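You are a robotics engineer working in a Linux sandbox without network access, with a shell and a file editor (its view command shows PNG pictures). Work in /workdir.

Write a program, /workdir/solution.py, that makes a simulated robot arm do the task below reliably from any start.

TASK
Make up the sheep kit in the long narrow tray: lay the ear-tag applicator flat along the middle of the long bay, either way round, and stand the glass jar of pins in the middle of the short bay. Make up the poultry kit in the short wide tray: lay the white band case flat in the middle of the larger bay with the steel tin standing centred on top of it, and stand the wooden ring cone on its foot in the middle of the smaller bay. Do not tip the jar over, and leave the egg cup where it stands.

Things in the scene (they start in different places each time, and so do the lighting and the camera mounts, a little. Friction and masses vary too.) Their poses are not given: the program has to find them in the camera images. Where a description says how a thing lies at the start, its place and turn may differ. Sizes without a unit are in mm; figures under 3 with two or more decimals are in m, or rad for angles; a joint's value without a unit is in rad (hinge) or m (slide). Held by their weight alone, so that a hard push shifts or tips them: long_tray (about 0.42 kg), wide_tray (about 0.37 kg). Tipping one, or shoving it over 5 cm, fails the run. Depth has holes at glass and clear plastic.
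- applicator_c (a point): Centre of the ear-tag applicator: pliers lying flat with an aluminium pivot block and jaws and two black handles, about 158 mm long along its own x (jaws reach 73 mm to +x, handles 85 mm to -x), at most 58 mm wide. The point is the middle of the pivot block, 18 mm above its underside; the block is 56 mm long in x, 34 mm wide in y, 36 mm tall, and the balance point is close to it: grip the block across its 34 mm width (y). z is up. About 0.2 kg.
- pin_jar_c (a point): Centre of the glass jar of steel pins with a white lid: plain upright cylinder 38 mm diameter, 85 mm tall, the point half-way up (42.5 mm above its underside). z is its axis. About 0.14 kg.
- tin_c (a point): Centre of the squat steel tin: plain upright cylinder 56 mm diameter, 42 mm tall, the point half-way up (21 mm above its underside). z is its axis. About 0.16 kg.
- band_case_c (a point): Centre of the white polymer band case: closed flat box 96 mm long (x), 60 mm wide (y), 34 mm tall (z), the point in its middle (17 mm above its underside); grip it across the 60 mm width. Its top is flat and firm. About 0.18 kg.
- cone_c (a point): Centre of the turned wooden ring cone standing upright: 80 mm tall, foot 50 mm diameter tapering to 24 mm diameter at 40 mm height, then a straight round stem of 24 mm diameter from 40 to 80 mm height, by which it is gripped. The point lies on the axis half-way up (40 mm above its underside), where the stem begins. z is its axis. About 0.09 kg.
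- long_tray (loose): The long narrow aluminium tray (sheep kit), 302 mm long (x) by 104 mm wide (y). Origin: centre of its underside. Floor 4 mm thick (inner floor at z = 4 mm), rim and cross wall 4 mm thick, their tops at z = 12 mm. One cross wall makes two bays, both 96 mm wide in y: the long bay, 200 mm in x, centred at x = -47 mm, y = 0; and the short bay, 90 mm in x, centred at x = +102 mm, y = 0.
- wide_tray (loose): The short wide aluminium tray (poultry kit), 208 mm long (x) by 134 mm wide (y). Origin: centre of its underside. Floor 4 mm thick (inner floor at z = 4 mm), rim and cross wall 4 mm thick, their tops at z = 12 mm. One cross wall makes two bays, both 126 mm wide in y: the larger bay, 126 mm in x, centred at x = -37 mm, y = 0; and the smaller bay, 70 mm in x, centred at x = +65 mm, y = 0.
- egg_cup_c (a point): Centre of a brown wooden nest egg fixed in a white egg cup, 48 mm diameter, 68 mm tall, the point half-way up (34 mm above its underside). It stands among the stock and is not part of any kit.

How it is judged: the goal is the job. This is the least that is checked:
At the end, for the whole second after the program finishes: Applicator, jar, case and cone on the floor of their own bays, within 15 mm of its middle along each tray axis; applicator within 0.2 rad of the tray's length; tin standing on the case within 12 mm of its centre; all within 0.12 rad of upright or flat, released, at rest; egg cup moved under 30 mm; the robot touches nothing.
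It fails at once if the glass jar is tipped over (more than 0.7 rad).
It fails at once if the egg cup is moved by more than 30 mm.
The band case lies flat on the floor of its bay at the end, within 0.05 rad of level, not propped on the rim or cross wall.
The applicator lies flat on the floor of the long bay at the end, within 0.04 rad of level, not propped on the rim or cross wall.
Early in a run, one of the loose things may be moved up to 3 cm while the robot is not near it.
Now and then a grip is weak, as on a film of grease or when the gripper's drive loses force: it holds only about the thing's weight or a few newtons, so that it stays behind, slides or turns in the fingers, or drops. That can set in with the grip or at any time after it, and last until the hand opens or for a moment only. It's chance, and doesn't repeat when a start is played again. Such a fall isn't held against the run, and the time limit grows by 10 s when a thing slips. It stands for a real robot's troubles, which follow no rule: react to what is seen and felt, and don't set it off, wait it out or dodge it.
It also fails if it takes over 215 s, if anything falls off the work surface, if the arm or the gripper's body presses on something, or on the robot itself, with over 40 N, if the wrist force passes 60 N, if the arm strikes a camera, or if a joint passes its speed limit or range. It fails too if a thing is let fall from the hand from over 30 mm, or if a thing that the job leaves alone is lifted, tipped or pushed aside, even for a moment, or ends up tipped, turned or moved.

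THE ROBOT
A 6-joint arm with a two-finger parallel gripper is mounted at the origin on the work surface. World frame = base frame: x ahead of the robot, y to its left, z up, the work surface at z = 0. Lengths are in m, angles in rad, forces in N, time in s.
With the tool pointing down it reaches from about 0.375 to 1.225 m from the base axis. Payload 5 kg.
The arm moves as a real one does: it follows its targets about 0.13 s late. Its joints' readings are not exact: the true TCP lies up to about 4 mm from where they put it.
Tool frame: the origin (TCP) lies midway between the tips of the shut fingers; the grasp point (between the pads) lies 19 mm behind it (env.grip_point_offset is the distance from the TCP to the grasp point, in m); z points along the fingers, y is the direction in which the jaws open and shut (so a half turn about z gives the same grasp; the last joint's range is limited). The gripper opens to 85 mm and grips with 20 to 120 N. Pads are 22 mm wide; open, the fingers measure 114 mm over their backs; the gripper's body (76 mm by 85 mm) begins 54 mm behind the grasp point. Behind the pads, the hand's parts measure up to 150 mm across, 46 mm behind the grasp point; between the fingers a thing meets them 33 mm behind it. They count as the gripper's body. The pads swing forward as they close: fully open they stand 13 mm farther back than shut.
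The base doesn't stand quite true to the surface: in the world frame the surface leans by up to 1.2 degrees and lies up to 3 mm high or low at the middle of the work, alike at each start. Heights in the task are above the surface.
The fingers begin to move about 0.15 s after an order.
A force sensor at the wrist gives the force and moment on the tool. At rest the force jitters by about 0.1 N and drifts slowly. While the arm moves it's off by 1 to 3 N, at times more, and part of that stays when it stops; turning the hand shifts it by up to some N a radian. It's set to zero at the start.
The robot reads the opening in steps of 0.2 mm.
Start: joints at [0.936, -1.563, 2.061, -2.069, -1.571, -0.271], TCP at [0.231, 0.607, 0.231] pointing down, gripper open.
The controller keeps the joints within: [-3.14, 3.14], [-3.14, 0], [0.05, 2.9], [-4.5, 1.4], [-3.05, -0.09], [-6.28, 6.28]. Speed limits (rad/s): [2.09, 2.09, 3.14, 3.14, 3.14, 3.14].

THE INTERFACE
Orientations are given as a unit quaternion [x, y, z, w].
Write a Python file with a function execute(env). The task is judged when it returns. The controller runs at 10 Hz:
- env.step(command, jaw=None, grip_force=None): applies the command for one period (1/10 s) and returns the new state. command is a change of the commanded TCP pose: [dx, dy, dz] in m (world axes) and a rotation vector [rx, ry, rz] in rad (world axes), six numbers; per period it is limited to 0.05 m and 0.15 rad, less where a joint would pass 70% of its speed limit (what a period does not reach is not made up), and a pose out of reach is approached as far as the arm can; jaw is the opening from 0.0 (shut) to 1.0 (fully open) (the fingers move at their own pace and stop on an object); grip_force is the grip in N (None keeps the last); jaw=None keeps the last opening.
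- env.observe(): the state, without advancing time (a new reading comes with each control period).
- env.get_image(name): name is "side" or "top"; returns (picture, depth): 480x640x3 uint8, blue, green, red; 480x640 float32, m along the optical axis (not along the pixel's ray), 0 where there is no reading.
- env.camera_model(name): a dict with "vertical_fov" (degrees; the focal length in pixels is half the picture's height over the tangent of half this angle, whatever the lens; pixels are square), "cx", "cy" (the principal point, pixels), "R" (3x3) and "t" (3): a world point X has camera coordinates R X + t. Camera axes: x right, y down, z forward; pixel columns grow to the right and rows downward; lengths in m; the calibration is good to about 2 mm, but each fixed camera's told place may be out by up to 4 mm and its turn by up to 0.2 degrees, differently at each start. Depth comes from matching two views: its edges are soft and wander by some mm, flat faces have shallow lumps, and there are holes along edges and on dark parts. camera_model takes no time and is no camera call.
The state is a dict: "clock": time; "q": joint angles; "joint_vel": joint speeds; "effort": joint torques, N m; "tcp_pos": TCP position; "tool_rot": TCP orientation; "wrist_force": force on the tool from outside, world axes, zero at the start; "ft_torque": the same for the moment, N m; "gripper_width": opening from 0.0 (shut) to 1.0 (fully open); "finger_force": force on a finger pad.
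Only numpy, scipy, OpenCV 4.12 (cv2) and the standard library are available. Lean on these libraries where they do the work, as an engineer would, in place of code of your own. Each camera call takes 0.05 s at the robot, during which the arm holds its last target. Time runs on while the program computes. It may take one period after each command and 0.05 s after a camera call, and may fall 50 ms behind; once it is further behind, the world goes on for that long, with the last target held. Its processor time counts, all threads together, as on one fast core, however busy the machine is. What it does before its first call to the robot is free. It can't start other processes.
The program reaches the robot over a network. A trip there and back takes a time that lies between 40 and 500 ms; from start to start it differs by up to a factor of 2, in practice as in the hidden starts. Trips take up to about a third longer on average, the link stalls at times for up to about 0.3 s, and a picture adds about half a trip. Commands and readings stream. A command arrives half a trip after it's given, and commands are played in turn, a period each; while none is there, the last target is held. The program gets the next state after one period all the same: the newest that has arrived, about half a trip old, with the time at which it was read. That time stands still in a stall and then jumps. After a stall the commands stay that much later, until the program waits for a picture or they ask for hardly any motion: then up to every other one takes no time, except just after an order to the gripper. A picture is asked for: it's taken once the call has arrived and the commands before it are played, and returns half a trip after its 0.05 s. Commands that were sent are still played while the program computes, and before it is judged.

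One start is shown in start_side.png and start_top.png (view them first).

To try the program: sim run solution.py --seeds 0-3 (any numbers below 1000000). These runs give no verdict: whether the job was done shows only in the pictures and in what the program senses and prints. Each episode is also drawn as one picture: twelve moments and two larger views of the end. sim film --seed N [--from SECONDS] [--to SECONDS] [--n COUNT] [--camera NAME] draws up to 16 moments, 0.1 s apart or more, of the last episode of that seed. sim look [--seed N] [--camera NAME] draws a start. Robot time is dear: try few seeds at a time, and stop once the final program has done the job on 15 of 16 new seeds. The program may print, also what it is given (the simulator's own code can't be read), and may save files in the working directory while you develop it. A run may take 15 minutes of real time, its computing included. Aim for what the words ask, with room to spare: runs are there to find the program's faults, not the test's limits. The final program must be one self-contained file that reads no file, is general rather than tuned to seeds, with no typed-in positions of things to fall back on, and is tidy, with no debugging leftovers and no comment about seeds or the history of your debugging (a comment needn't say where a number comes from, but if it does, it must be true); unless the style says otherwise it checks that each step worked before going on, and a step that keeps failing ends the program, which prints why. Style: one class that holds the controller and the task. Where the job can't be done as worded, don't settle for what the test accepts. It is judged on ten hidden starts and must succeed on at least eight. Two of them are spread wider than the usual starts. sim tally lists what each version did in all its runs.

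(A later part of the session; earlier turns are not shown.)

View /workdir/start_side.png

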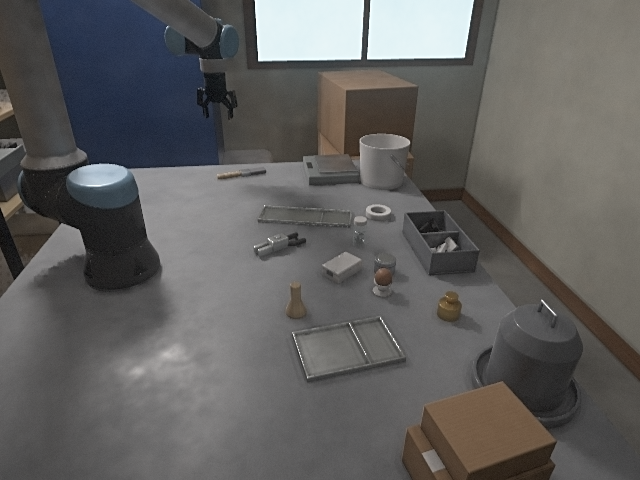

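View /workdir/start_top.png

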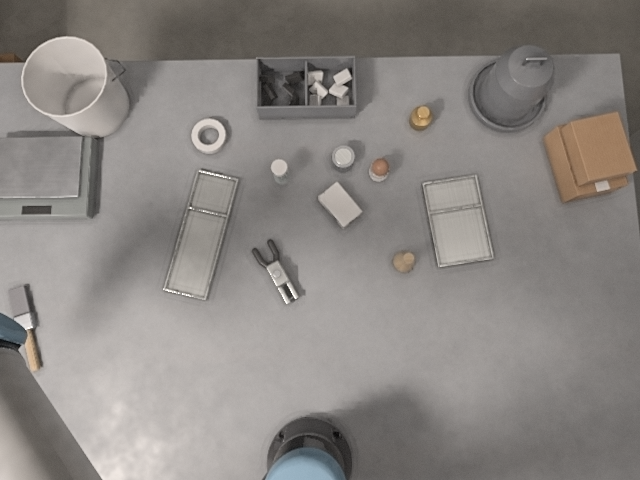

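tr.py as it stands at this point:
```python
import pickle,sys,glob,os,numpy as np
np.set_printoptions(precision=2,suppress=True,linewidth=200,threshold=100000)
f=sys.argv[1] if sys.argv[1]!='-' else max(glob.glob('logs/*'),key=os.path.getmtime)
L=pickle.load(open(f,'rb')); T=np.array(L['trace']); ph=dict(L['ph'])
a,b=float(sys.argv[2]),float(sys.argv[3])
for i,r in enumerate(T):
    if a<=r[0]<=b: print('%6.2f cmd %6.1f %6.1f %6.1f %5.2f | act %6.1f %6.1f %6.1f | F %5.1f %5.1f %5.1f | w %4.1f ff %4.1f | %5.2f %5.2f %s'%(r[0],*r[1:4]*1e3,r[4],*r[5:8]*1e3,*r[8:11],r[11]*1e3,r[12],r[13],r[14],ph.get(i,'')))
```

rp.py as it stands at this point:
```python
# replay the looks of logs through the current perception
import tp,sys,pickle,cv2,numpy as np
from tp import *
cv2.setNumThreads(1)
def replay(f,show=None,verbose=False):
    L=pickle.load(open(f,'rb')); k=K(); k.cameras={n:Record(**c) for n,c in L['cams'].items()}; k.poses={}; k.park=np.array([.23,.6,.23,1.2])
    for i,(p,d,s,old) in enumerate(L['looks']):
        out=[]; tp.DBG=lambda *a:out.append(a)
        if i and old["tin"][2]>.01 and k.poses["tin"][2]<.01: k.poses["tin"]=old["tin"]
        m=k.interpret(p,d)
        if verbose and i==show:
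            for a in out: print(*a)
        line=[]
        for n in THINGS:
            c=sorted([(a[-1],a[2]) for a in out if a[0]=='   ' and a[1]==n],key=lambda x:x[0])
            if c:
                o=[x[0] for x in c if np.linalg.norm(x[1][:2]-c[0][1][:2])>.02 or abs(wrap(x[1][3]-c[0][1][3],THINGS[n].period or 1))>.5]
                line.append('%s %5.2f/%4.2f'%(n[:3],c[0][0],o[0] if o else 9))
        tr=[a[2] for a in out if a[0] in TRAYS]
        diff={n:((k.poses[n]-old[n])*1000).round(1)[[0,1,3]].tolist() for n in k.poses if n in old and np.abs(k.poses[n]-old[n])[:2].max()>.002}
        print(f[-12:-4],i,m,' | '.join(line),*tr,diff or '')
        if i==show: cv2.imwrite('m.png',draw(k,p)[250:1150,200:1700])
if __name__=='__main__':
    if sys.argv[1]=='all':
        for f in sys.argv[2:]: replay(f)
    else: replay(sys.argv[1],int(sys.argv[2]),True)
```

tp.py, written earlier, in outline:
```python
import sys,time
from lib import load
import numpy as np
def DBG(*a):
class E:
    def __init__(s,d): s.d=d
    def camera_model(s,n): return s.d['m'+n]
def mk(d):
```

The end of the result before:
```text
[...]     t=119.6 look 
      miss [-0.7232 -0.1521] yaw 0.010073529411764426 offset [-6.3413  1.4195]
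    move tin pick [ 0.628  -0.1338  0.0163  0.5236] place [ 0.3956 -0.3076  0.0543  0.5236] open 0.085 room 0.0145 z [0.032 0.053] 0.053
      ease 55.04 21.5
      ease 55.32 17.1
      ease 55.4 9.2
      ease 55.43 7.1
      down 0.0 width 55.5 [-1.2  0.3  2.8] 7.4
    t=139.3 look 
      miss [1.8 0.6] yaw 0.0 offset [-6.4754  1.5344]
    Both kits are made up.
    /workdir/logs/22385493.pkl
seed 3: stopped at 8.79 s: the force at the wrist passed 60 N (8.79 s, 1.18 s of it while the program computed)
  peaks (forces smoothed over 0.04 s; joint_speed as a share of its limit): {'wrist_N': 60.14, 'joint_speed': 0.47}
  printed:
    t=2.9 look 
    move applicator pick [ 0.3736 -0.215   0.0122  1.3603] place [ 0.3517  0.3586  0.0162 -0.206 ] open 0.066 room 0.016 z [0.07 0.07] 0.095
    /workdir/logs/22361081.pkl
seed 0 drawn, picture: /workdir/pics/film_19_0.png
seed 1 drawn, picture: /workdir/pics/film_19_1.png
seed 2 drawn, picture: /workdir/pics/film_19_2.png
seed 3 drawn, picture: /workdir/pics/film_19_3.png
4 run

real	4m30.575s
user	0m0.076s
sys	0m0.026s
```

```bash
cd /workdir; python3 tr.py logs/22361081.pkl 5 9; cat > txt.py <<'E'
import pickle,sys
for f in sys.argv[2:]:
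    print(f); print('\n'.join(t for t in pickle.load(open(f,'rb'))['txt'] if t.startswith(tuple(sys.argv[1].split(',')))))
E
python3 txt.py "  side,move" logs/22361081.pkl logs/22385493.pkl | cut -c1-40 | paste - - - - - - -; python3 tr.py logs/22385493.pkl 56.5 60.5; python3 tr.py logs/22381235.pkl 100 103
```

View /workdir/pics/film_19_3.png

View /workdir/pics/film_19_2.png

```text
  5.02 cmd  473.8  -59.4  161.7  1.33 | act  509.4  134.2  182.9 | F   2.2   0.2  -1.7 | w 66.0 ff  0.0 | -0.01 -0.04 
  5.16 cmd  455.9  -97.9  156.9  1.33 | act  507.1   75.5  176.8 | F   2.0  -1.0   0.1 | w 66.0 ff  0.0 |  0.01 -0.04 
  5.24 cmd  434.5 -134.5  152.0  1.34 | act  502.6   41.7  173.3 | F   1.3  -3.6   2.1 | w 66.0 ff  0.0 | -0.01 -0.06 
  5.35 cmd  413.8 -165.3  147.6  1.35 | act  492.9   -2.8  168.4 | F   2.1   0.2   1.1 | w 66.0 ff  0.0 | -0.01 -0.06 
  5.44 cmd  396.6 -188.4  144.2  1.35 | act  481.3  -39.9  164.1 | F   0.6  -0.7   1.6 | w 66.0 ff  0.0 | -0.04 -0.04 
  5.56 cmd  383.7 -204.0  141.8  1.36 | act  462.2  -85.6  158.6 | F   2.8  -1.4  -1.9 | w 66.0 ff  0.0 | -0.02 -0.03 
  5.66 cmd  375.8 -212.7  140.4  1.36 | act  442.3 -122.4  153.8 | F  -0.3  -0.8   1.0 | w 66.0 ff  0.0 | -0.10  0.02 
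  5.74 cmd  373.6 -215.0  140.0  1.36 | act  425.2 -149.5  150.0 | F  -1.3   0.4   0.6 | w 66.0 ff  0.0 | -0.17  0.09 
  6.37 cmd  373.6 -215.0  140.0  1.36 | act  373.7 -214.9  140.0 | F  -0.1   0.0  -0.3 | w 66.0 ff  0.0 |  0.01  0.04 
  6.46 cmd  373.6 -215.0  135.0  1.36 | act  373.6 -215.0  140.0 | F  -0.0  -0.1  -0.2 | w 66.0 ff  0.0 | -0.01  0.04 
  6.56 cmd  373.6 -215.0  125.0  1.36 | act  373.6 -215.0  140.0 | F  -0.1  -0.0  -0.1 | w 66.0 ff  0.0 | -0.01  0.02 
  6.67 cmd  373.6 -215.0  110.0  1.36 | act  373.6 -215.0  140.0 | F   0.0  -0.0  -0.0 | w 66.0 ff  0.0 | -0.00  0.02 
  6.75 cmd  373.6 -215.0   95.0  1.36 | act  373.7 -215.1  139.5 | F   0.4   0.4   0.7 | w 66.0 ff  0.0 |  0.00  0.01 
  6.82 cmd  373.6 -215.0   80.0  1.36 | act  373.7 -215.1  137.4 | F  -0.3  -0.2   0.5 | w 66.0 ff  0.0 |  0.00  0.05 
  6.96 cmd  373.6 -215.0   65.0  1.36 | act  373.8 -215.2  126.3 | F   0.1   0.9   0.3 | w 66.0 ff  0.0 |  0.00  0.06 
  7.03 cmd  373.6 -215.0   53.7  1.36 | act  373.8 -215.3  117.9 | F   1.4  -1.3  -0.3 | w 66.0 ff  0.0 | -0.00  0.04 
  7.14 cmd  373.6 -215.0   47.3  1.36 | act  373.8 -215.3  101.1 | F   1.6   0.0  -2.2 | w 66.0 ff  0.0 |  0.03  0.03 
  7.28 cmd  373.6 -215.0   46.0  1.36 | act  373.8 -215.3   81.2 | F  -0.1  -0.1  -1.0 | w 66.0 ff  0.0 |  0.00  0.04 
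  7.32 cmd  373.6 -215.0   46.0  1.36 | act  373.7 -215.2   75.2 | F  -0.8  -0.5  -1.3 | w 66.0 ff  0.0 |  0.01  0.05 
  7.47 cmd  373.6 -215.0   46.0  1.36 | act  373.7 -215.1   57.9 | F   0.8   0.5  -0.3 | w 66.0 ff  0.0 |  0.00  0.01 
  7.55 cmd  373.6 -215.0   46.0  1.36 | act  373.6 -215.0   51.8 | F   0.3  -0.4  -1.8 | w 66.0 ff  0.0 |  0.01  0.03 
  7.67 cmd  373.6 -215.0   46.0  1.36 | act  373.5 -214.9   47.3 | F  -0.4  -0.5  -0.5 | w 66.0 ff  0.0 |  0.01  0.03 
  7.78 cmd  373.6 -215.0   46.0  1.36 | act  373.5 -214.9   46.2 | F  -0.3  -0.4  -0.5 | w 66.0 ff  0.0 | -0.00  0.04 
  7.87 cmd  373.6 -215.0   44.7  1.36 | act  373.6 -215.0   46.0 | F  -0.1  -0.2  -0.3 | w 66.0 ff  0.0 | -0.00  0.04 descend
  7.95 cmd  373.6 -215.0   42.0  1.36 | act  373.6 -215.0   46.0 | F  -0.2  -0.0  -0.3 | w 66.0 ff  0.0 | -0.00  0.04 
  8.07 cmd  373.6 -215.0   38.0  1.36 | act  373.6 -215.0   46.0 | F  -0.0  -0.1  -0.3 | w 66.0 ff  0.0 |  0.01  0.03 
  8.18 cmd  373.6 -215.0   34.0  1.36 | act  373.6 -215.0   45.9 | F  -0.0  -0.2  -0.3 | w 66.0 ff  0.0 | -0.00  0.04 
  8.26 cmd  373.6 -215.0   30.0  1.36 | act  373.6 -215.0   45.2 | F  -0.7   0.3  -0.0 | w 66.0 ff  0.0 |  0.01  0.04 
  8.35 cmd  373.6 -215.0   26.0  1.36 | act  373.6 -215.0   43.5 | F   0.2  -0.2   0.2 | w 66.0 ff  0.0 | -0.00  0.03 
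  8.47 cmd  373.6 -215.0   22.0  1.36 | act  373.6 -215.1   39.8 | F   0.0  -0.1   0.0 | w 66.0 ff  0.0 |  0.02  0.03 
  8.56 cmd  373.6 -215.0   18.0  1.36 | act  373.6 -215.0   36.3 | F   0.6  -0.1  -0.6 | w 66.0 ff  0.0 |  0.02  0.03 
logs/22361081.pkl	move applicator pick [ 0.3736 -0.215   0	  side jar 1.0 1.0	  side egg cup 1.0 1.0	  side cone 1.0 1.0	  side tin 0.42 0.42	  side case 0.99 0.99
  side applicator 0.99 0.99	logs/22385493.pkl	move case pick [ 0.4231 -0.1716  0.0094 	  side jar 0.02 0.25	  side egg cup 0.94 0.94	  side cone 0.98 0.98	  side tin 0.96 0.96
  side case -0.01 0.84	move cone pick [0.6564 0.1638 0.0577 0.5	  side jar 0.98 0.98	  side egg cup 0.94 0.94	  side cone 0.99 0.99	  side tin 0.97 0.97	  side case 0.98 0.98
  side applicator 1.0 1.0	move applicator pick [0.5782 0.176  0.01	  side jar 0.94 0.94	  side egg cup 0.99 0.99	  side cone 0.98 0.98	  side tin 1.0 1.0	  side case 0.91 0.91
  side applicator 1.0 1.0	move applicator pick [ 0.563   0.4056  0	  side jar 0.84 0.84	  side egg cup 1.0 1.0	  side cone 1.0 1.0	  side tin 1.0 1.0	  side case 0.95 0.95
  side applicator 1.0 1.0	move applicator pick [ 0.563   0.416   0	  side jar 0.85 0.85	  side egg cup 1.0 1.0	  side cone 1.0 1.0	  side tin 1.0 1.0	  side case 0.95 0.95
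  side applicator 1.0 1.0	move jar pick [ 0.4564 -0.067   0.0618  	  side jar 1.0 1.0	  side egg cup 1.0 1.0	  side cone 1.0 1.0	  side tin 1.0 1.0	  side case 0.99 0.99
  side applicator 0.72 0.72	move case pick [ 0.4488 -0.1426  0.0094 	  side jar 1.0 1.0	  side egg cup 0.98 0.98	  side cone 1.0 1.0	  side tin 0.99 0.99	  side case 1.0 1.0
  side applicator 0.76 0.76	move tin pick [ 0.628  -0.1338  0.0163  	  side jar 0.11 0.41	  side egg cup 0.99 0.99	  side cone 1.0 1.0	  side tin 1.0 1.0	  side case 1.0 1.0
  side applicator 1.0 1.0						
 56.58 cmd  563.0  405.6   22.0 -0.17 | act  563.0  405.6   40.6 | F  -1.1   0.1   0.4 | w 66.0 ff  0.0 | -0.01  0.03 
 56.67 cmd  563.0  405.6   18.7 -0.17 | act  563.0  405.6   37.0 | F  -0.7  -0.1  -1.2 | w 66.0 ff  0.0 | -0.02  0.03 
 56.77 cmd  563.0  405.6   16.8 -0.17 | act  563.0  405.6   33.0 | F  -0.8  -1.0   0.1 | w 66.0 ff  0.0 | -0.00  0.04 
 56.86 cmd  563.0  405.6   16.2 -0.17 | act  563.0  405.6   29.3 | F   0.2   0.1  -0.8 | w 66.0 ff  0.0 |  0.00  0.03 
 56.98 cmd  563.0  405.6   16.2 -0.17 | act  563.0  405.6   24.7 | F  -0.3  -0.6   0.0 | w 66.0 ff  0.0 | -0.01  0.04 
 57.08 cmd  563.0  405.6   16.2 -0.17 | act  563.0  405.6   21.0 | F  -0.4  -0.5   0.2 | w 66.0 ff  0.0 | -0.01  0.04 
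 57.16 cmd  563.0  405.6   16.2 -0.17 | act  563.0  405.6   18.7 | F  -0.9  -0.3  -0.3 | w 66.0 ff  0.0 | -0.02  0.01 
 57.27 cmd  563.0  405.6   16.2 -0.17 | act  562.9  405.6   16.8 | F  -0.6  -0.7  -0.3 | w 66.0 ff  0.0 | -0.02  0.01 
 57.38 cmd  563.0  405.6   16.2 -0.17 | act  563.0  405.6   16.3 | F  -0.5  -0.5   0.1 | w 66.0 ff  0.0 | -0.00  0.05 
 57.43 cmd  563.0  405.6   16.2 -0.17 | act  563.0  405.6   16.2 | F  -0.7  -0.3  -0.1 | w 66.0 ff  0.0 | -0.01  0.04 close
 57.56 cmd  563.0  405.6   16.2 -0.17 | act  563.0  405.6   16.2 | F  -0.6  -0.3   0.1 | w 66.0 ff  0.0 | -0.00  0.04 
 57.66 cmd  563.0  405.6   16.2 -0.17 | act  563.0  405.6   16.2 | F  -0.6  -0.3  -0.1 | w 66.0 ff  0.0 | -0.02  0.02 
 57.77 cmd  563.0  405.6   16.2 -0.17 | act  563.0  405.6   16.2 | F  -0.7  -0.4   0.1 | w 66.0 ff  0.0 | -0.01  0.02 
 57.87 cmd  563.0  405.6   16.2 -0.17 | act  563.0  405.6   16.2 | F  -0.7  -0.3   0.0 | w 54.2 ff  0.0 | -0.02  0.02 
 57.97 cmd  563.0  405.6   16.2 -0.17 | act  563.0  405.6   16.2 | F  -0.7  -0.3  -0.0 | w 39.2 ff  0.0 | -0.01  0.04 
 58.02 cmd  563.0  405.6   16.2 -0.17 | act  563.1  405.7   16.3 | F   0.6   1.0  -0.5 | w 33.5 ff 20.2 |  0.25 -0.19 
 58.15 cmd  563.0  405.6   16.2 -0.17 | act  563.1  405.6   16.3 | F  -0.6  -0.0   1.5 | w 33.5 ff 20.6 | -0.04 -0.00 
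 58.26 cmd  563.0  405.6   16.2 -0.17 | act  563.1  405.6   16.3 | F  -0.6  -0.0   1.4 | w 33.5 ff 20.6 | -0.06 -0.05 
 58.38 cmd  563.0  405.6   18.8 -0.17 | act  563.1  405.6   16.3 | F  -0.6  -0.1   1.4 | w 33.5 ff 20.6 | -0.05 -0.02 lift
 58.46 cmd  563.0  405.6   24.2 -0.17 | act  563.1  405.6   16.3 | F  -0.6  -0.1   1.4 | w 33.5 ff 20.6 | -0.06 -0.02 
 58.57 cmd  563.0  405.6   32.2 -0.17 | act  563.1  405.6   16.3 | F  -0.1   0.1  -0.1 | w 33.5 ff 20.4 |  0.01 -0.09 
 58.66 cmd  563.0  405.6   40.2 -0.17 | act  562.8  405.5   17.1 | F  -0.5   0.5  -2.4 | w 33.5 ff 20.1 | -0.01  0.01 
 58.76 cmd  563.0  405.6   48.2 -0.17 | act  562.8  405.5   20.2 | F  -1.4   0.3  -2.3 | w 33.5 ff 20.1 | -0.00  0.03 
 58.87 cmd  563.0  405.6   56.2 -0.17 | act  562.8  405.5   26.5 | F  -1.5   0.5  -2.6 | w 33.3 ff 20.1 |  0.01  0.05 
 58.96 cmd  563.0  405.6   64.2 -0.17 | act  562.8  405.5   33.4 | F  -1.3   0.6  -3.0 | w 32.9 ff 20.0 |  0.00  0.04 
 59.06 cmd  563.0  405.6   72.2 -0.17 | act  563.0  405.6   41.4 | F  -0.5  -0.1  -0.5 | w 22.6 ff  0.0 | -0.00  0.05 
 59.17 cmd  563.0  405.6   77.2 -0.17 | act  563.0  405.6   50.8 | F  -1.5   0.3  -0.4 | w  4.0 ff  0.0 | -0.01  0.04 
 59.26 cmd  563.0  405.6   87.2 -0.17 | act  563.0  405.6   57.5 | F  -0.6   0.7   0.2 | w  0.0 ff  0.0 | -0.02  0.03 
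 59.37 cmd  563.0  405.6  102.2 -0.17 | act  563.0  405.6   66.1 | F  -2.1  -0.2   0.4 | w  0.0 ff  0.0 | -0.01  0.04 
 59.44 cmd  563.0  405.6  117.2 -0.17 | act  563.1  405.6   71.4 | F  -0.4  -0.6  -0.4 | w  0.0 ff  0.0 | -0.01  0.02 
 59.55 cmd  563.0  405.6  129.8 -0.17 | act  563.0  405.6   79.0 | F  -1.2  -0.1   0.2 | w  0.0 ff  0.0 |  0.00  0.03 
 59.67 cmd  563.0  405.6  137.4 -0.17 | act  562.9  405.6   93.0 | F   0.5  -1.2  -1.0 | w  0.0 ff  0.0 | -0.00  0.03 
 59.77 cmd  563.0  405.6  140.0 -0.17 | act  563.1  405.6  107.2 | F  -0.1  -1.2  -0.3 | w  0.0 ff  0.0 | -0.00  0.05 
 59.85 cmd  559.0  409.9  140.0 -0.15 | act  563.2  405.7  117.7 | F  -1.4  -1.3   1.3 | w  0.0 ff  0.0 | -0.00  0.03 
 59.96 cmd  550.9  418.3  140.0 -0.11 | act  563.2  405.7  130.0 | F  -0.4  -0.3   0.3 | w  0.0 ff  0.0 | -0.02  0.04 
 60.07 cmd  538.4  430.6  140.0 -0.05 | act  563.1  405.8  137.0 | F  -0.7  -0.1   0.5 | w  0.0 ff  0.0 | -0.05 -0.02 
 60.17 cmd  521.6  446.6  140.0  0.03 | act  561.4  407.6  139.4 | F  -0.3  -0.8   0.6 | w  0.0 ff  0.0 | -0.10 -0.05 
 60.27 cmd  500.1  466.0  140.0  0.13 | act  556.1  413.0  139.9 | F  -0.1  -1.6  -0.7 | w  0.0 ff  0.0 | -0.10 -0.06 
 60.37 cmd  478.0  484.5  140.4  0.23 | act  546.8  422.4  140.0 | F  -0.7  -1.6   0.3 | w  0.0 ff  0.0 | -0.09 -0.07 
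 60.48 cmd  455.1  502.0  142.9  0.33 | act  532.0  436.9  140.0 | F   0.0  -0.5  -0.5 | w  0.0 ff  0.0 | -0.11 -0.07 
100.01 cmd  721.0 -102.0   61.8  0.52 | act  721.0 -102.0   65.2 | F   1.6  -0.2   0.1 | w 70.0 ff  0.0 | -0.02  0.00 
100.12 cmd  721.0 -102.0   61.8  0.52 | act  720.9 -102.0   62.9 | F   1.4  -0.6  -0.3 | w 70.0 ff  0.0 | -0.02  0.00 
100.21 cmd  721.0 -102.0   61.8  0.52 | act  721.0 -102.0   62.1 | F   1.2  -0.5  -0.1 | w 70.0 ff  0.0 | -0.03 -0.02 
100.31 cmd  721.0 -102.0   61.8  0.52 | act  721.0 -102.0   61.9 | F   1.3  -0.4  -0.1 | w 70.0 ff  0.0 | -0.02 -0.01 close
100.42 cmd  721.0 -102.0   61.8  0.52 | act  721.0 -102.0   61.8 | F   1.3  -0.4   0.0 | w 70.0 ff  0.0 | -0.03 -0.02 
100.51 cmd  721.0 -102.0   61.8  0.52 | act  721.0 -102.0   61.8 | F   1.3  -0.5   0.0 | w 70.0 ff  0.0 | -0.02 -0.03 
100.62 cmd  721.0 -102.0   61.8  0.52 | act  721.0 -102.0   61.8 | F   1.3  -0.5   0.0 | w 70.0 ff  0.0 | -0.03  0.01 
100.68 cmd  721.0 -102.0   61.8  0.52 | act  721.0 -102.0   61.8 | F   1.3  -0.5   0.0 | w 70.0 ff  0.0 | -0.02  0.00 
100.82 cmd  721.0 -102.0   61.8  0.52 | act  721.0 -102.0   61.8 | F   1.2  -0.4  -0.0 | w 52.1 ff  0.0 | -0.04 -0.00 
100.93 cmd  721.0 -102.0   61.8  0.52 | act  721.1 -102.1   62.0 | F   2.3  -0.9   0.8 | w 37.1 ff 20.6 | -0.13 -0.20 
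101.03 cmd  721.0 -102.0   61.8  0.52 | act  721.1 -102.1   62.0 | F   1.5  -0.8   1.3 | w 37.1 ff 20.7 | -0.08 -0.09 
101.11 cmd  721.0 -102.0   61.8  0.52 | act  721.1 -102.1   62.0 | F   1.5  -0.8   0.9 | w 37.1 ff 20.7 | -0.11 -0.10 
101.23 cmd  721.0 -102.0   64.5  0.52 | act  721.1 -102.0   61.9 | F   1.6  -0.7   0.4 | w 37.5 ff  7.4 | -0.05 -0.11 lift
101.33 cmd  721.0 -102.0   69.8  0.52 | act  721.1 -102.0   61.9 | F   1.6  -0.6   0.5 | w 37.5 ff  6.4 | -0.07 -0.13 
101.38 cmd  721.0 -102.0   77.8  0.52 | act  721.1 -102.0   61.9 | F   1.7  -0.7   0.5 | w 37.5 ff  6.3 | -0.08 -0.12 
101.53 cmd  721.0 -102.0   85.8  0.52 | act  720.9 -102.0   62.2 | F   1.5  -1.0  -1.2 | w 37.5 ff  6.2 | -0.09 -0.05 
101.62 cmd  721.0 -102.0   91.2  0.52 | act  720.9 -102.0   64.3 | F   2.1  -1.2  -1.0 | w 37.5 ff  5.7 | -0.08 -0.05 
101.73 cmd  721.0 -102.0   93.8  0.52 | act  720.9 -102.0   69.5 | F   2.4  -1.0  -1.1 | w 37.5 ff  4.5 | -0.09 -0.04 
101.83 cmd  721.0 -102.0   93.8  0.52 | act  720.9 -102.0   76.7 | F   0.6  -1.4   0.3 | w 37.3 ff  5.7 | -0.08 -0.04 
101.92 cmd  721.0 -102.0   93.8  0.52 | act  721.0 -102.0   83.5 | F   0.9  -0.6   1.3 | w 33.5 ff  0.0 | -0.03 -0.02 
101.97 cmd  721.0 -102.0   93.8  0.52 | act  721.1 -102.0   86.7 | F   1.5  -0.1   1.0 | w 25.5 ff  0.0 | -0.02  0.00 
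102.11 cmd  721.0 -102.0   98.8  0.52 | act  721.1 -102.0   92.3 | F   1.3  -0.1   0.4 | w  4.2 ff  0.0 | -0.02 -0.00 
102.23 cmd  721.0 -102.0  108.8  0.52 | act  721.1 -102.0   93.7 | F   1.1  -0.2   0.2 | w  0.0 ff  0.0 | -0.02 -0.01 
102.33 cmd  721.0 -102.0  123.8  0.52 | act  721.0 -102.0   93.8 | F   1.2  -0.3   0.0 | w  0.0 ff  0.0 | -0.02 -0.00 
102.43 cmd  721.0 -102.0  134.2  0.52 | act  720.9 -102.0   94.7 | F   1.1  -0.4  -0.4 | w  0.0 ff  0.0 | -0.02 -0.02 
102.52 cmd  721.0 -102.0  139.6  0.52 | act  720.8 -101.9   98.0 | F   1.4  -1.3  -0.9 | w  0.0 ff  0.0 | -0.03 -0.01 
102.62 cmd  721.0 -102.0  140.0  0.52 | act  720.8 -101.9  106.4 | F   1.5  -2.0  -1.8 | w  0.0 ff  0.0 | -0.04 -0.02 
102.72 cmd  721.3  -92.8  140.0  0.53 | act  721.0 -102.0  118.8 | F   1.4   0.4  -0.5 | w  0.0 ff  0.0 | -0.01  0.01 
102.82 cmd  721.2  -74.4  140.0  0.54 | act  721.2 -102.1  130.0 | F   0.9  -0.4   1.6 | w  0.0 ff  0.0 | -0.02 -0.01 
102.92 cmd  720.3  -46.9  140.0  0.56 | act  721.2 -102.1  136.9 | F   1.4  -0.2   1.2 | w  0.0 ff  0.0 | -0.03 -0.02
```

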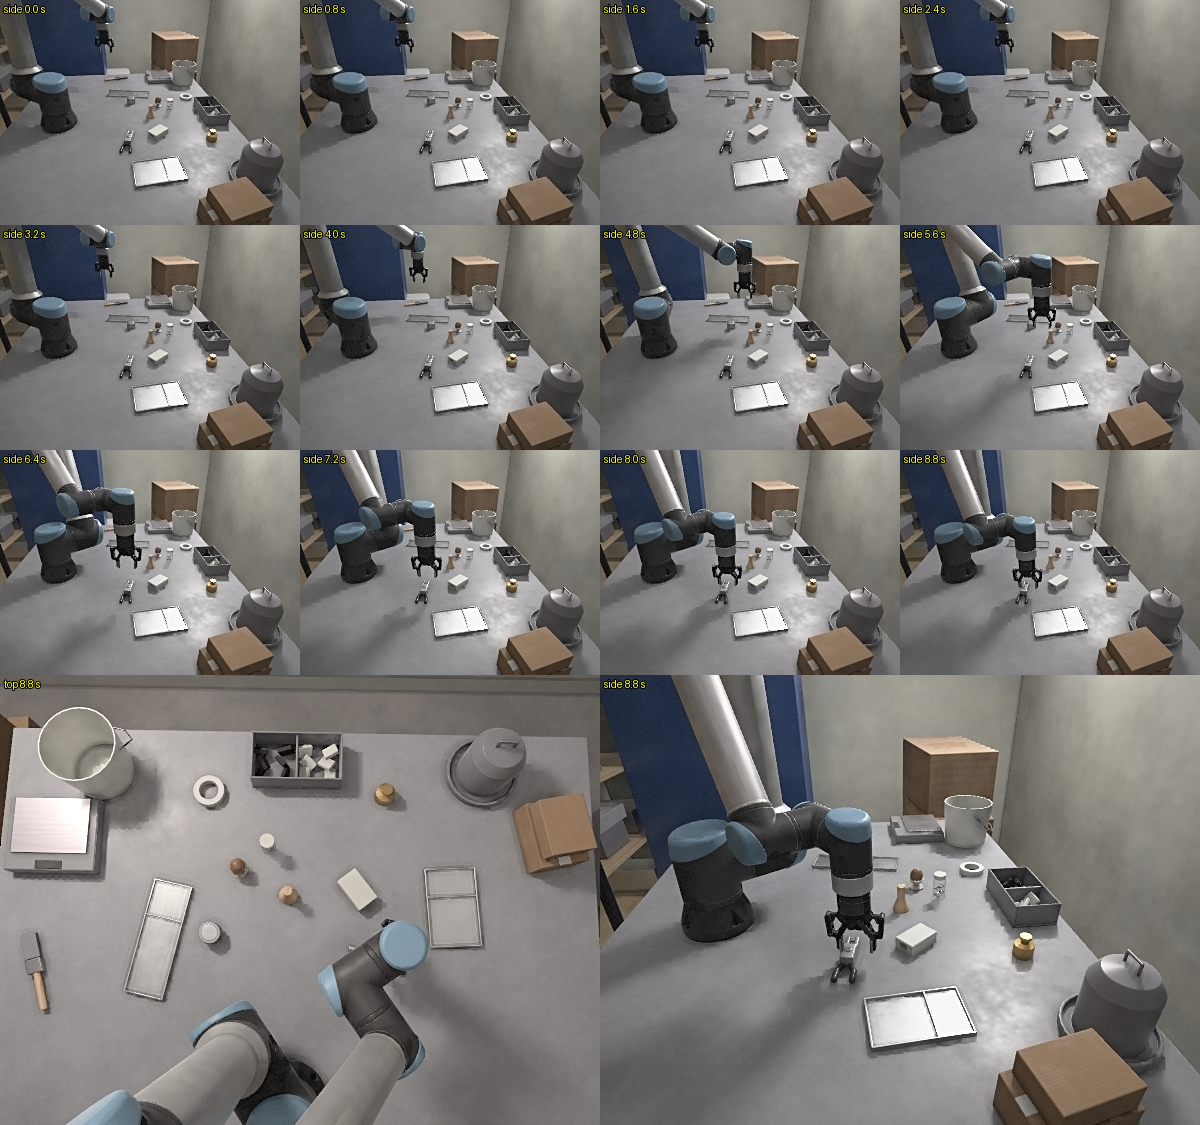

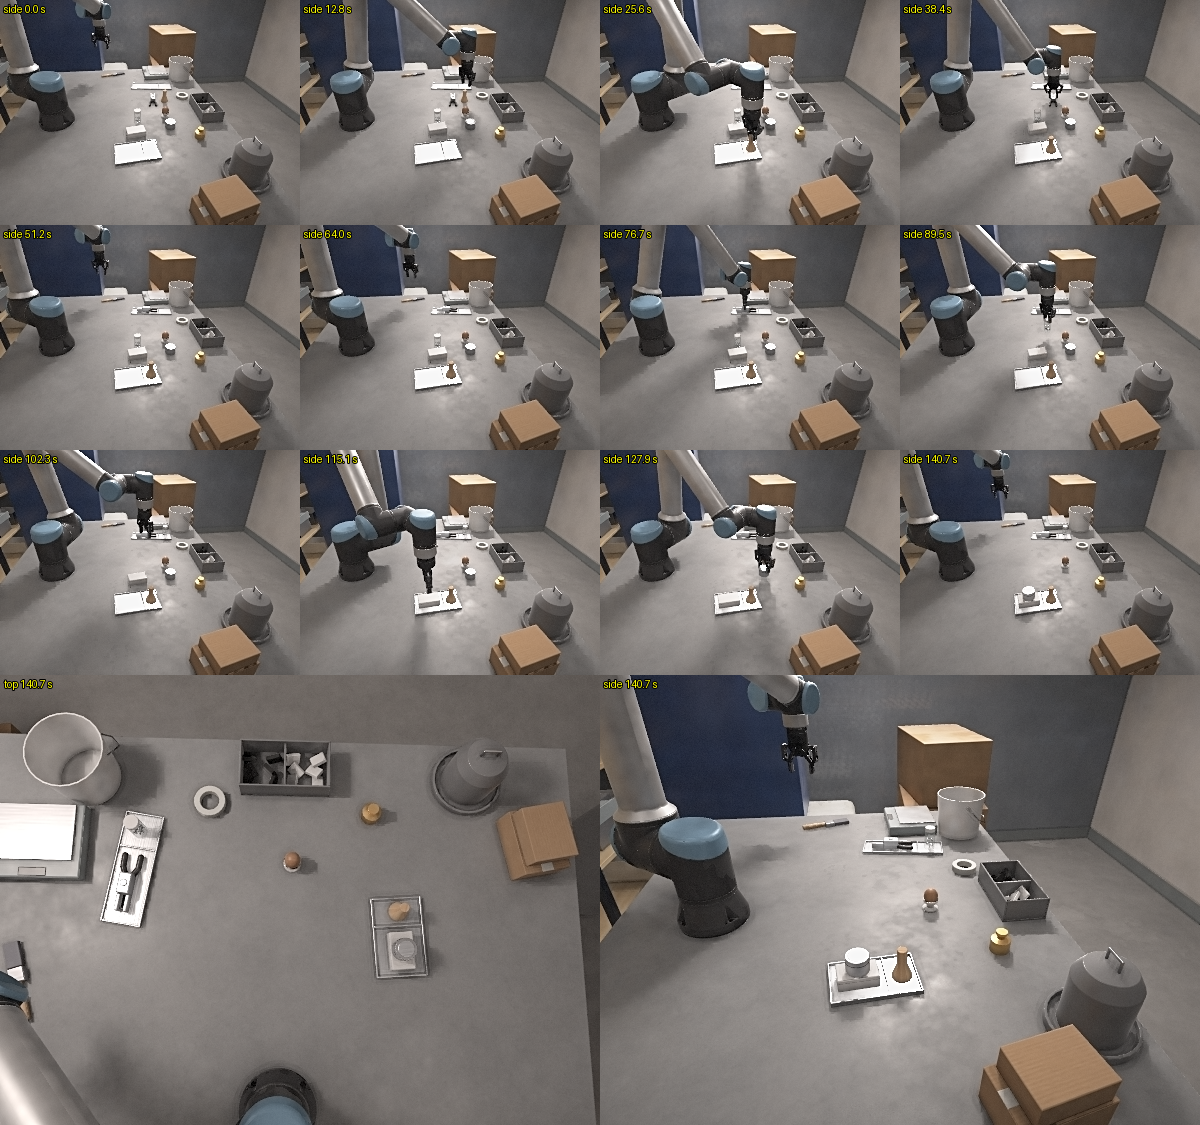

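```bash
cd /workdir; sim film --seed 3 --from 5.6 --to 8.8 --n 4 --camera side; OPENBLAS_NUM_THREADS=1 python3 rp.py logs/22361081.pkl 0 | tail -1; python3 - <<'E'
import pickle,numpy as np
L=pickle.load(open('logs/22361081.pkl','rb'))
for n,c in L['cams'].items(): print(n,c['plane'],c['plane']@[.37,-.21,1],c['f'],c['cx'],c['cy'])
E
```

```text
picture: /workdir/pics/part_0_3.png
22361081 0 [] jar -0.10/9.00 | egg  0.03/0.57 | con  0.14/9.00 | tin  0.14/0.56 | cas -0.07/0.55 | app -0.05/0.21 0.626 0.581 
top [ 0.01070167  0.00243393 -0.0081852 ] -0.004736710172609817 508.32715042519874 320.74479549306216 238.14961552147304
side [ 0.01144436  0.0007827  -0.00648472] -0.002414676942999362 433.8739344414004 314.5393795343153 238.746937308408
```

View /workdir/pics/part_0_3.png

View /workdir/m.png

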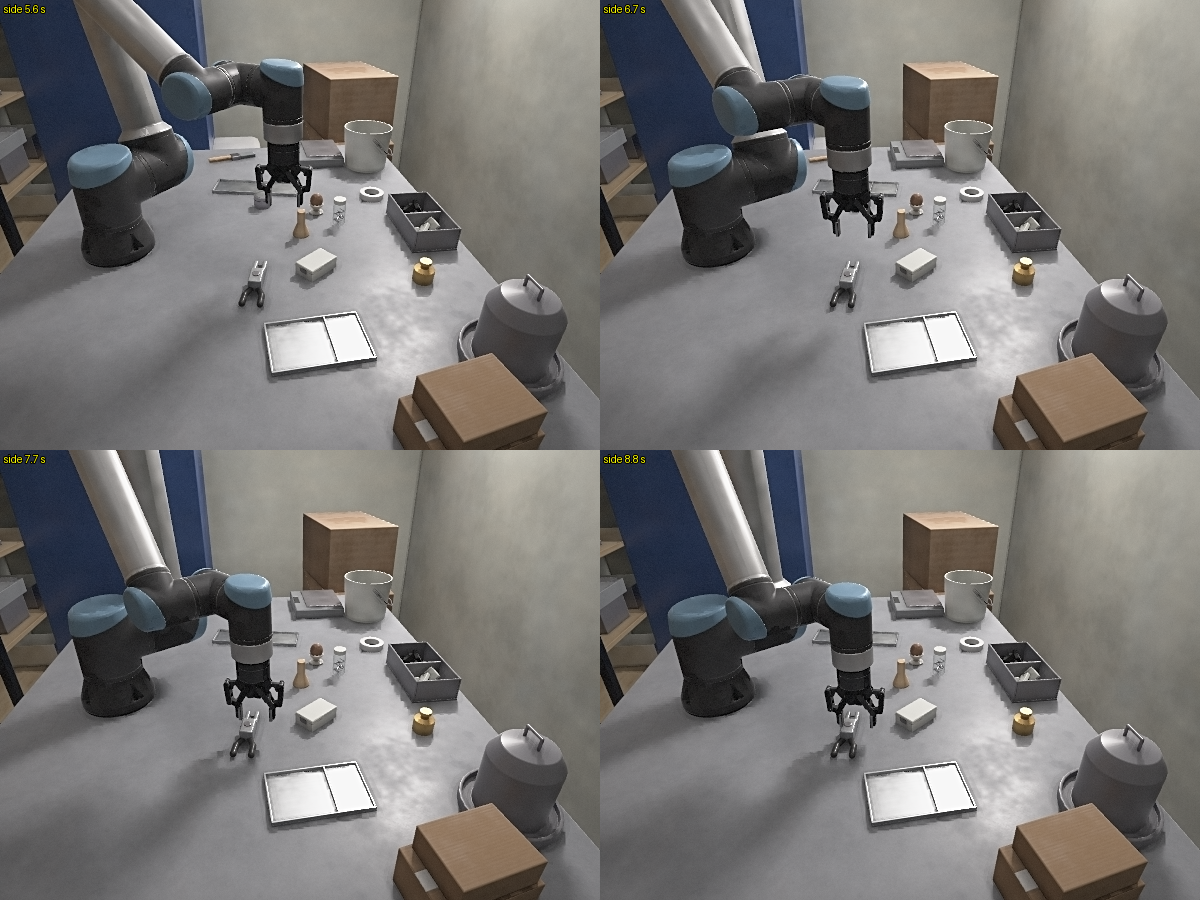

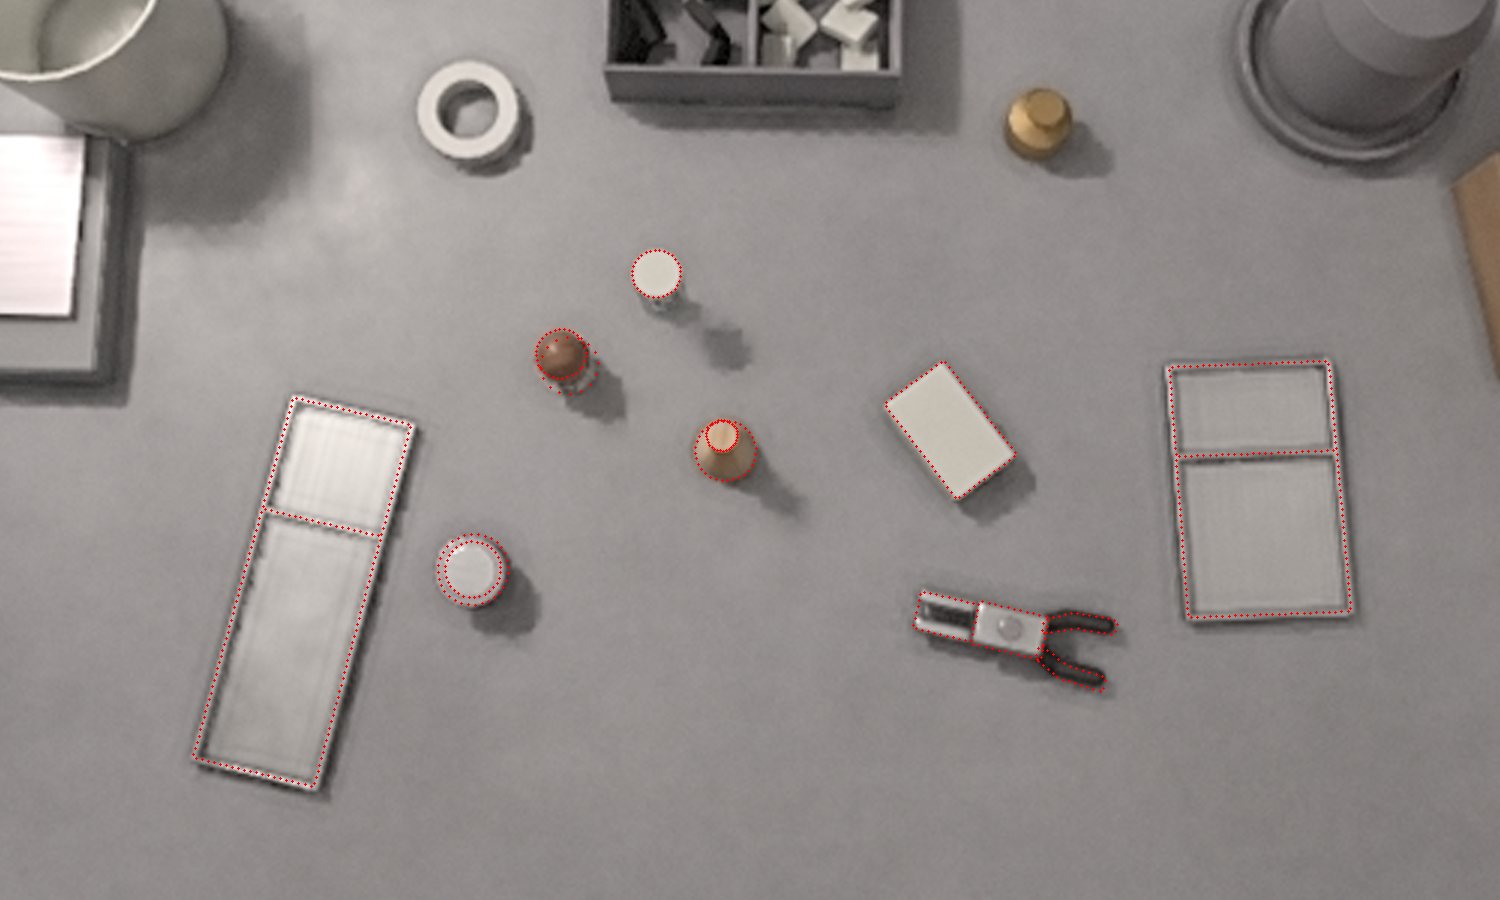

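```bash
cd /workdir; cat > v4.py <<'E'
import tp,cv2,numpy as np,pickle
from tp import *
tp.DBG=lambda *a:0
g=np.stack(np.meshgrid(np.arange(-.1,.1,.00025),np.arange(-.04,.04,.00025)),-1)
A={z:[] for z in (.010,.018,.026,.036)}; H=[]
for d in load():
    k=mk(d); k.interpret(*d['top'][0]); p=k.poses['applicator']; v=k.make_view(*d['top'][0])
    for z in A: A[z].append(cv2.remap(d['top'][0][0],k.project(g@turn(p[3]).T+p[:2],z),None,cv2.INTER_CUBIC))
    H.append(cv2.remap(v.height,k.project(g@turn(p[3]).T+p[:2],.025),None,cv2.INTER_LINEAR))
H=np.mean(H,0); print((H[::20,::40]*1000).round().astype(int))
o=[]
for z in A:
    m=np.mean(A[z],0).astype('u1'); n=m.copy()
    for x,y in THINGS['applicator'].edges[:,:2]: cv2.circle(n,(int((x+.1)*4000),int((y+.04)*4000)),2,(0,0,255),-1)
    o.append(np.hstack([m,n]))
cv2.imwrite('m.png',np.vstack(o))
E
OPENBLAS_NUM_THREADS=1 python3 v4.py
```

View /workdir/m.png

```text
[[ 0 -1 -1 -1 -1 -1 -1  0  0  0  0  0  1  1  1  2  1  0  0 -1]
 [ 1  0  0  1  0  0  0 -1  0 -1  0  1  1  1  1  2  1  0  0 -1]
 [ 2  0  2  5  4  4  2  1  0  0  0  1  2  2  3  3  3  1  0 -1]
 [ 2  0  4  9  9  8  6  4  3  3  4  4  5  4  5  5  5  3  0 -2]
 [ 2  0  4 10 11 11 10 10 11 12 12 12 13 10  9 10 11  7  0 -1]
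 [ 3  1  3  7  9 10 12 15 22 24 24 23 23 18 15 15 15 10  1 -1]
 [ 2  0  1  4  5  6 10 18 29 32 33 32 31 23 16 16 15  9  0 -1]
 [ 2  0  0  1  2  2  6 17 31 35 37 36 34 24 14 12 12  7  0 -1]
 [ 1  0  0  0  0  1  4 16 32 36 37 37 34 23 12 11 11  7  0 -1]
 [ 0 -1  1  2  2  2  6 18 32 35 36 36 33 23 14 13 14  9  1 -1]
 [ 0 -1  3  5  5  6 10 20 29 31 32 32 30 21 15 14 15 10  1 -1]
 [ 0  0  5  9 10 11 13 17 21 22 23 22 20 15 12 11 12  8  1 -2]
 [-1  0  5 11 11 12 11 11 10 11 10 11  9  7  6  5  6  4  0 -2]
 [-1  0  4  8  9  8  7  5  3  4  3  3  2  2  2  1  1  1 -1 -1]
 [-1 -1  2  4  4  4  3  1  0  1  1  1  1  1  0  0 -1  0 -1 -1]
 [-1 -1  0  0  0  0  0  0  0  0  0  1  1  0  0 -1 -1 -1 -1  0]]
```

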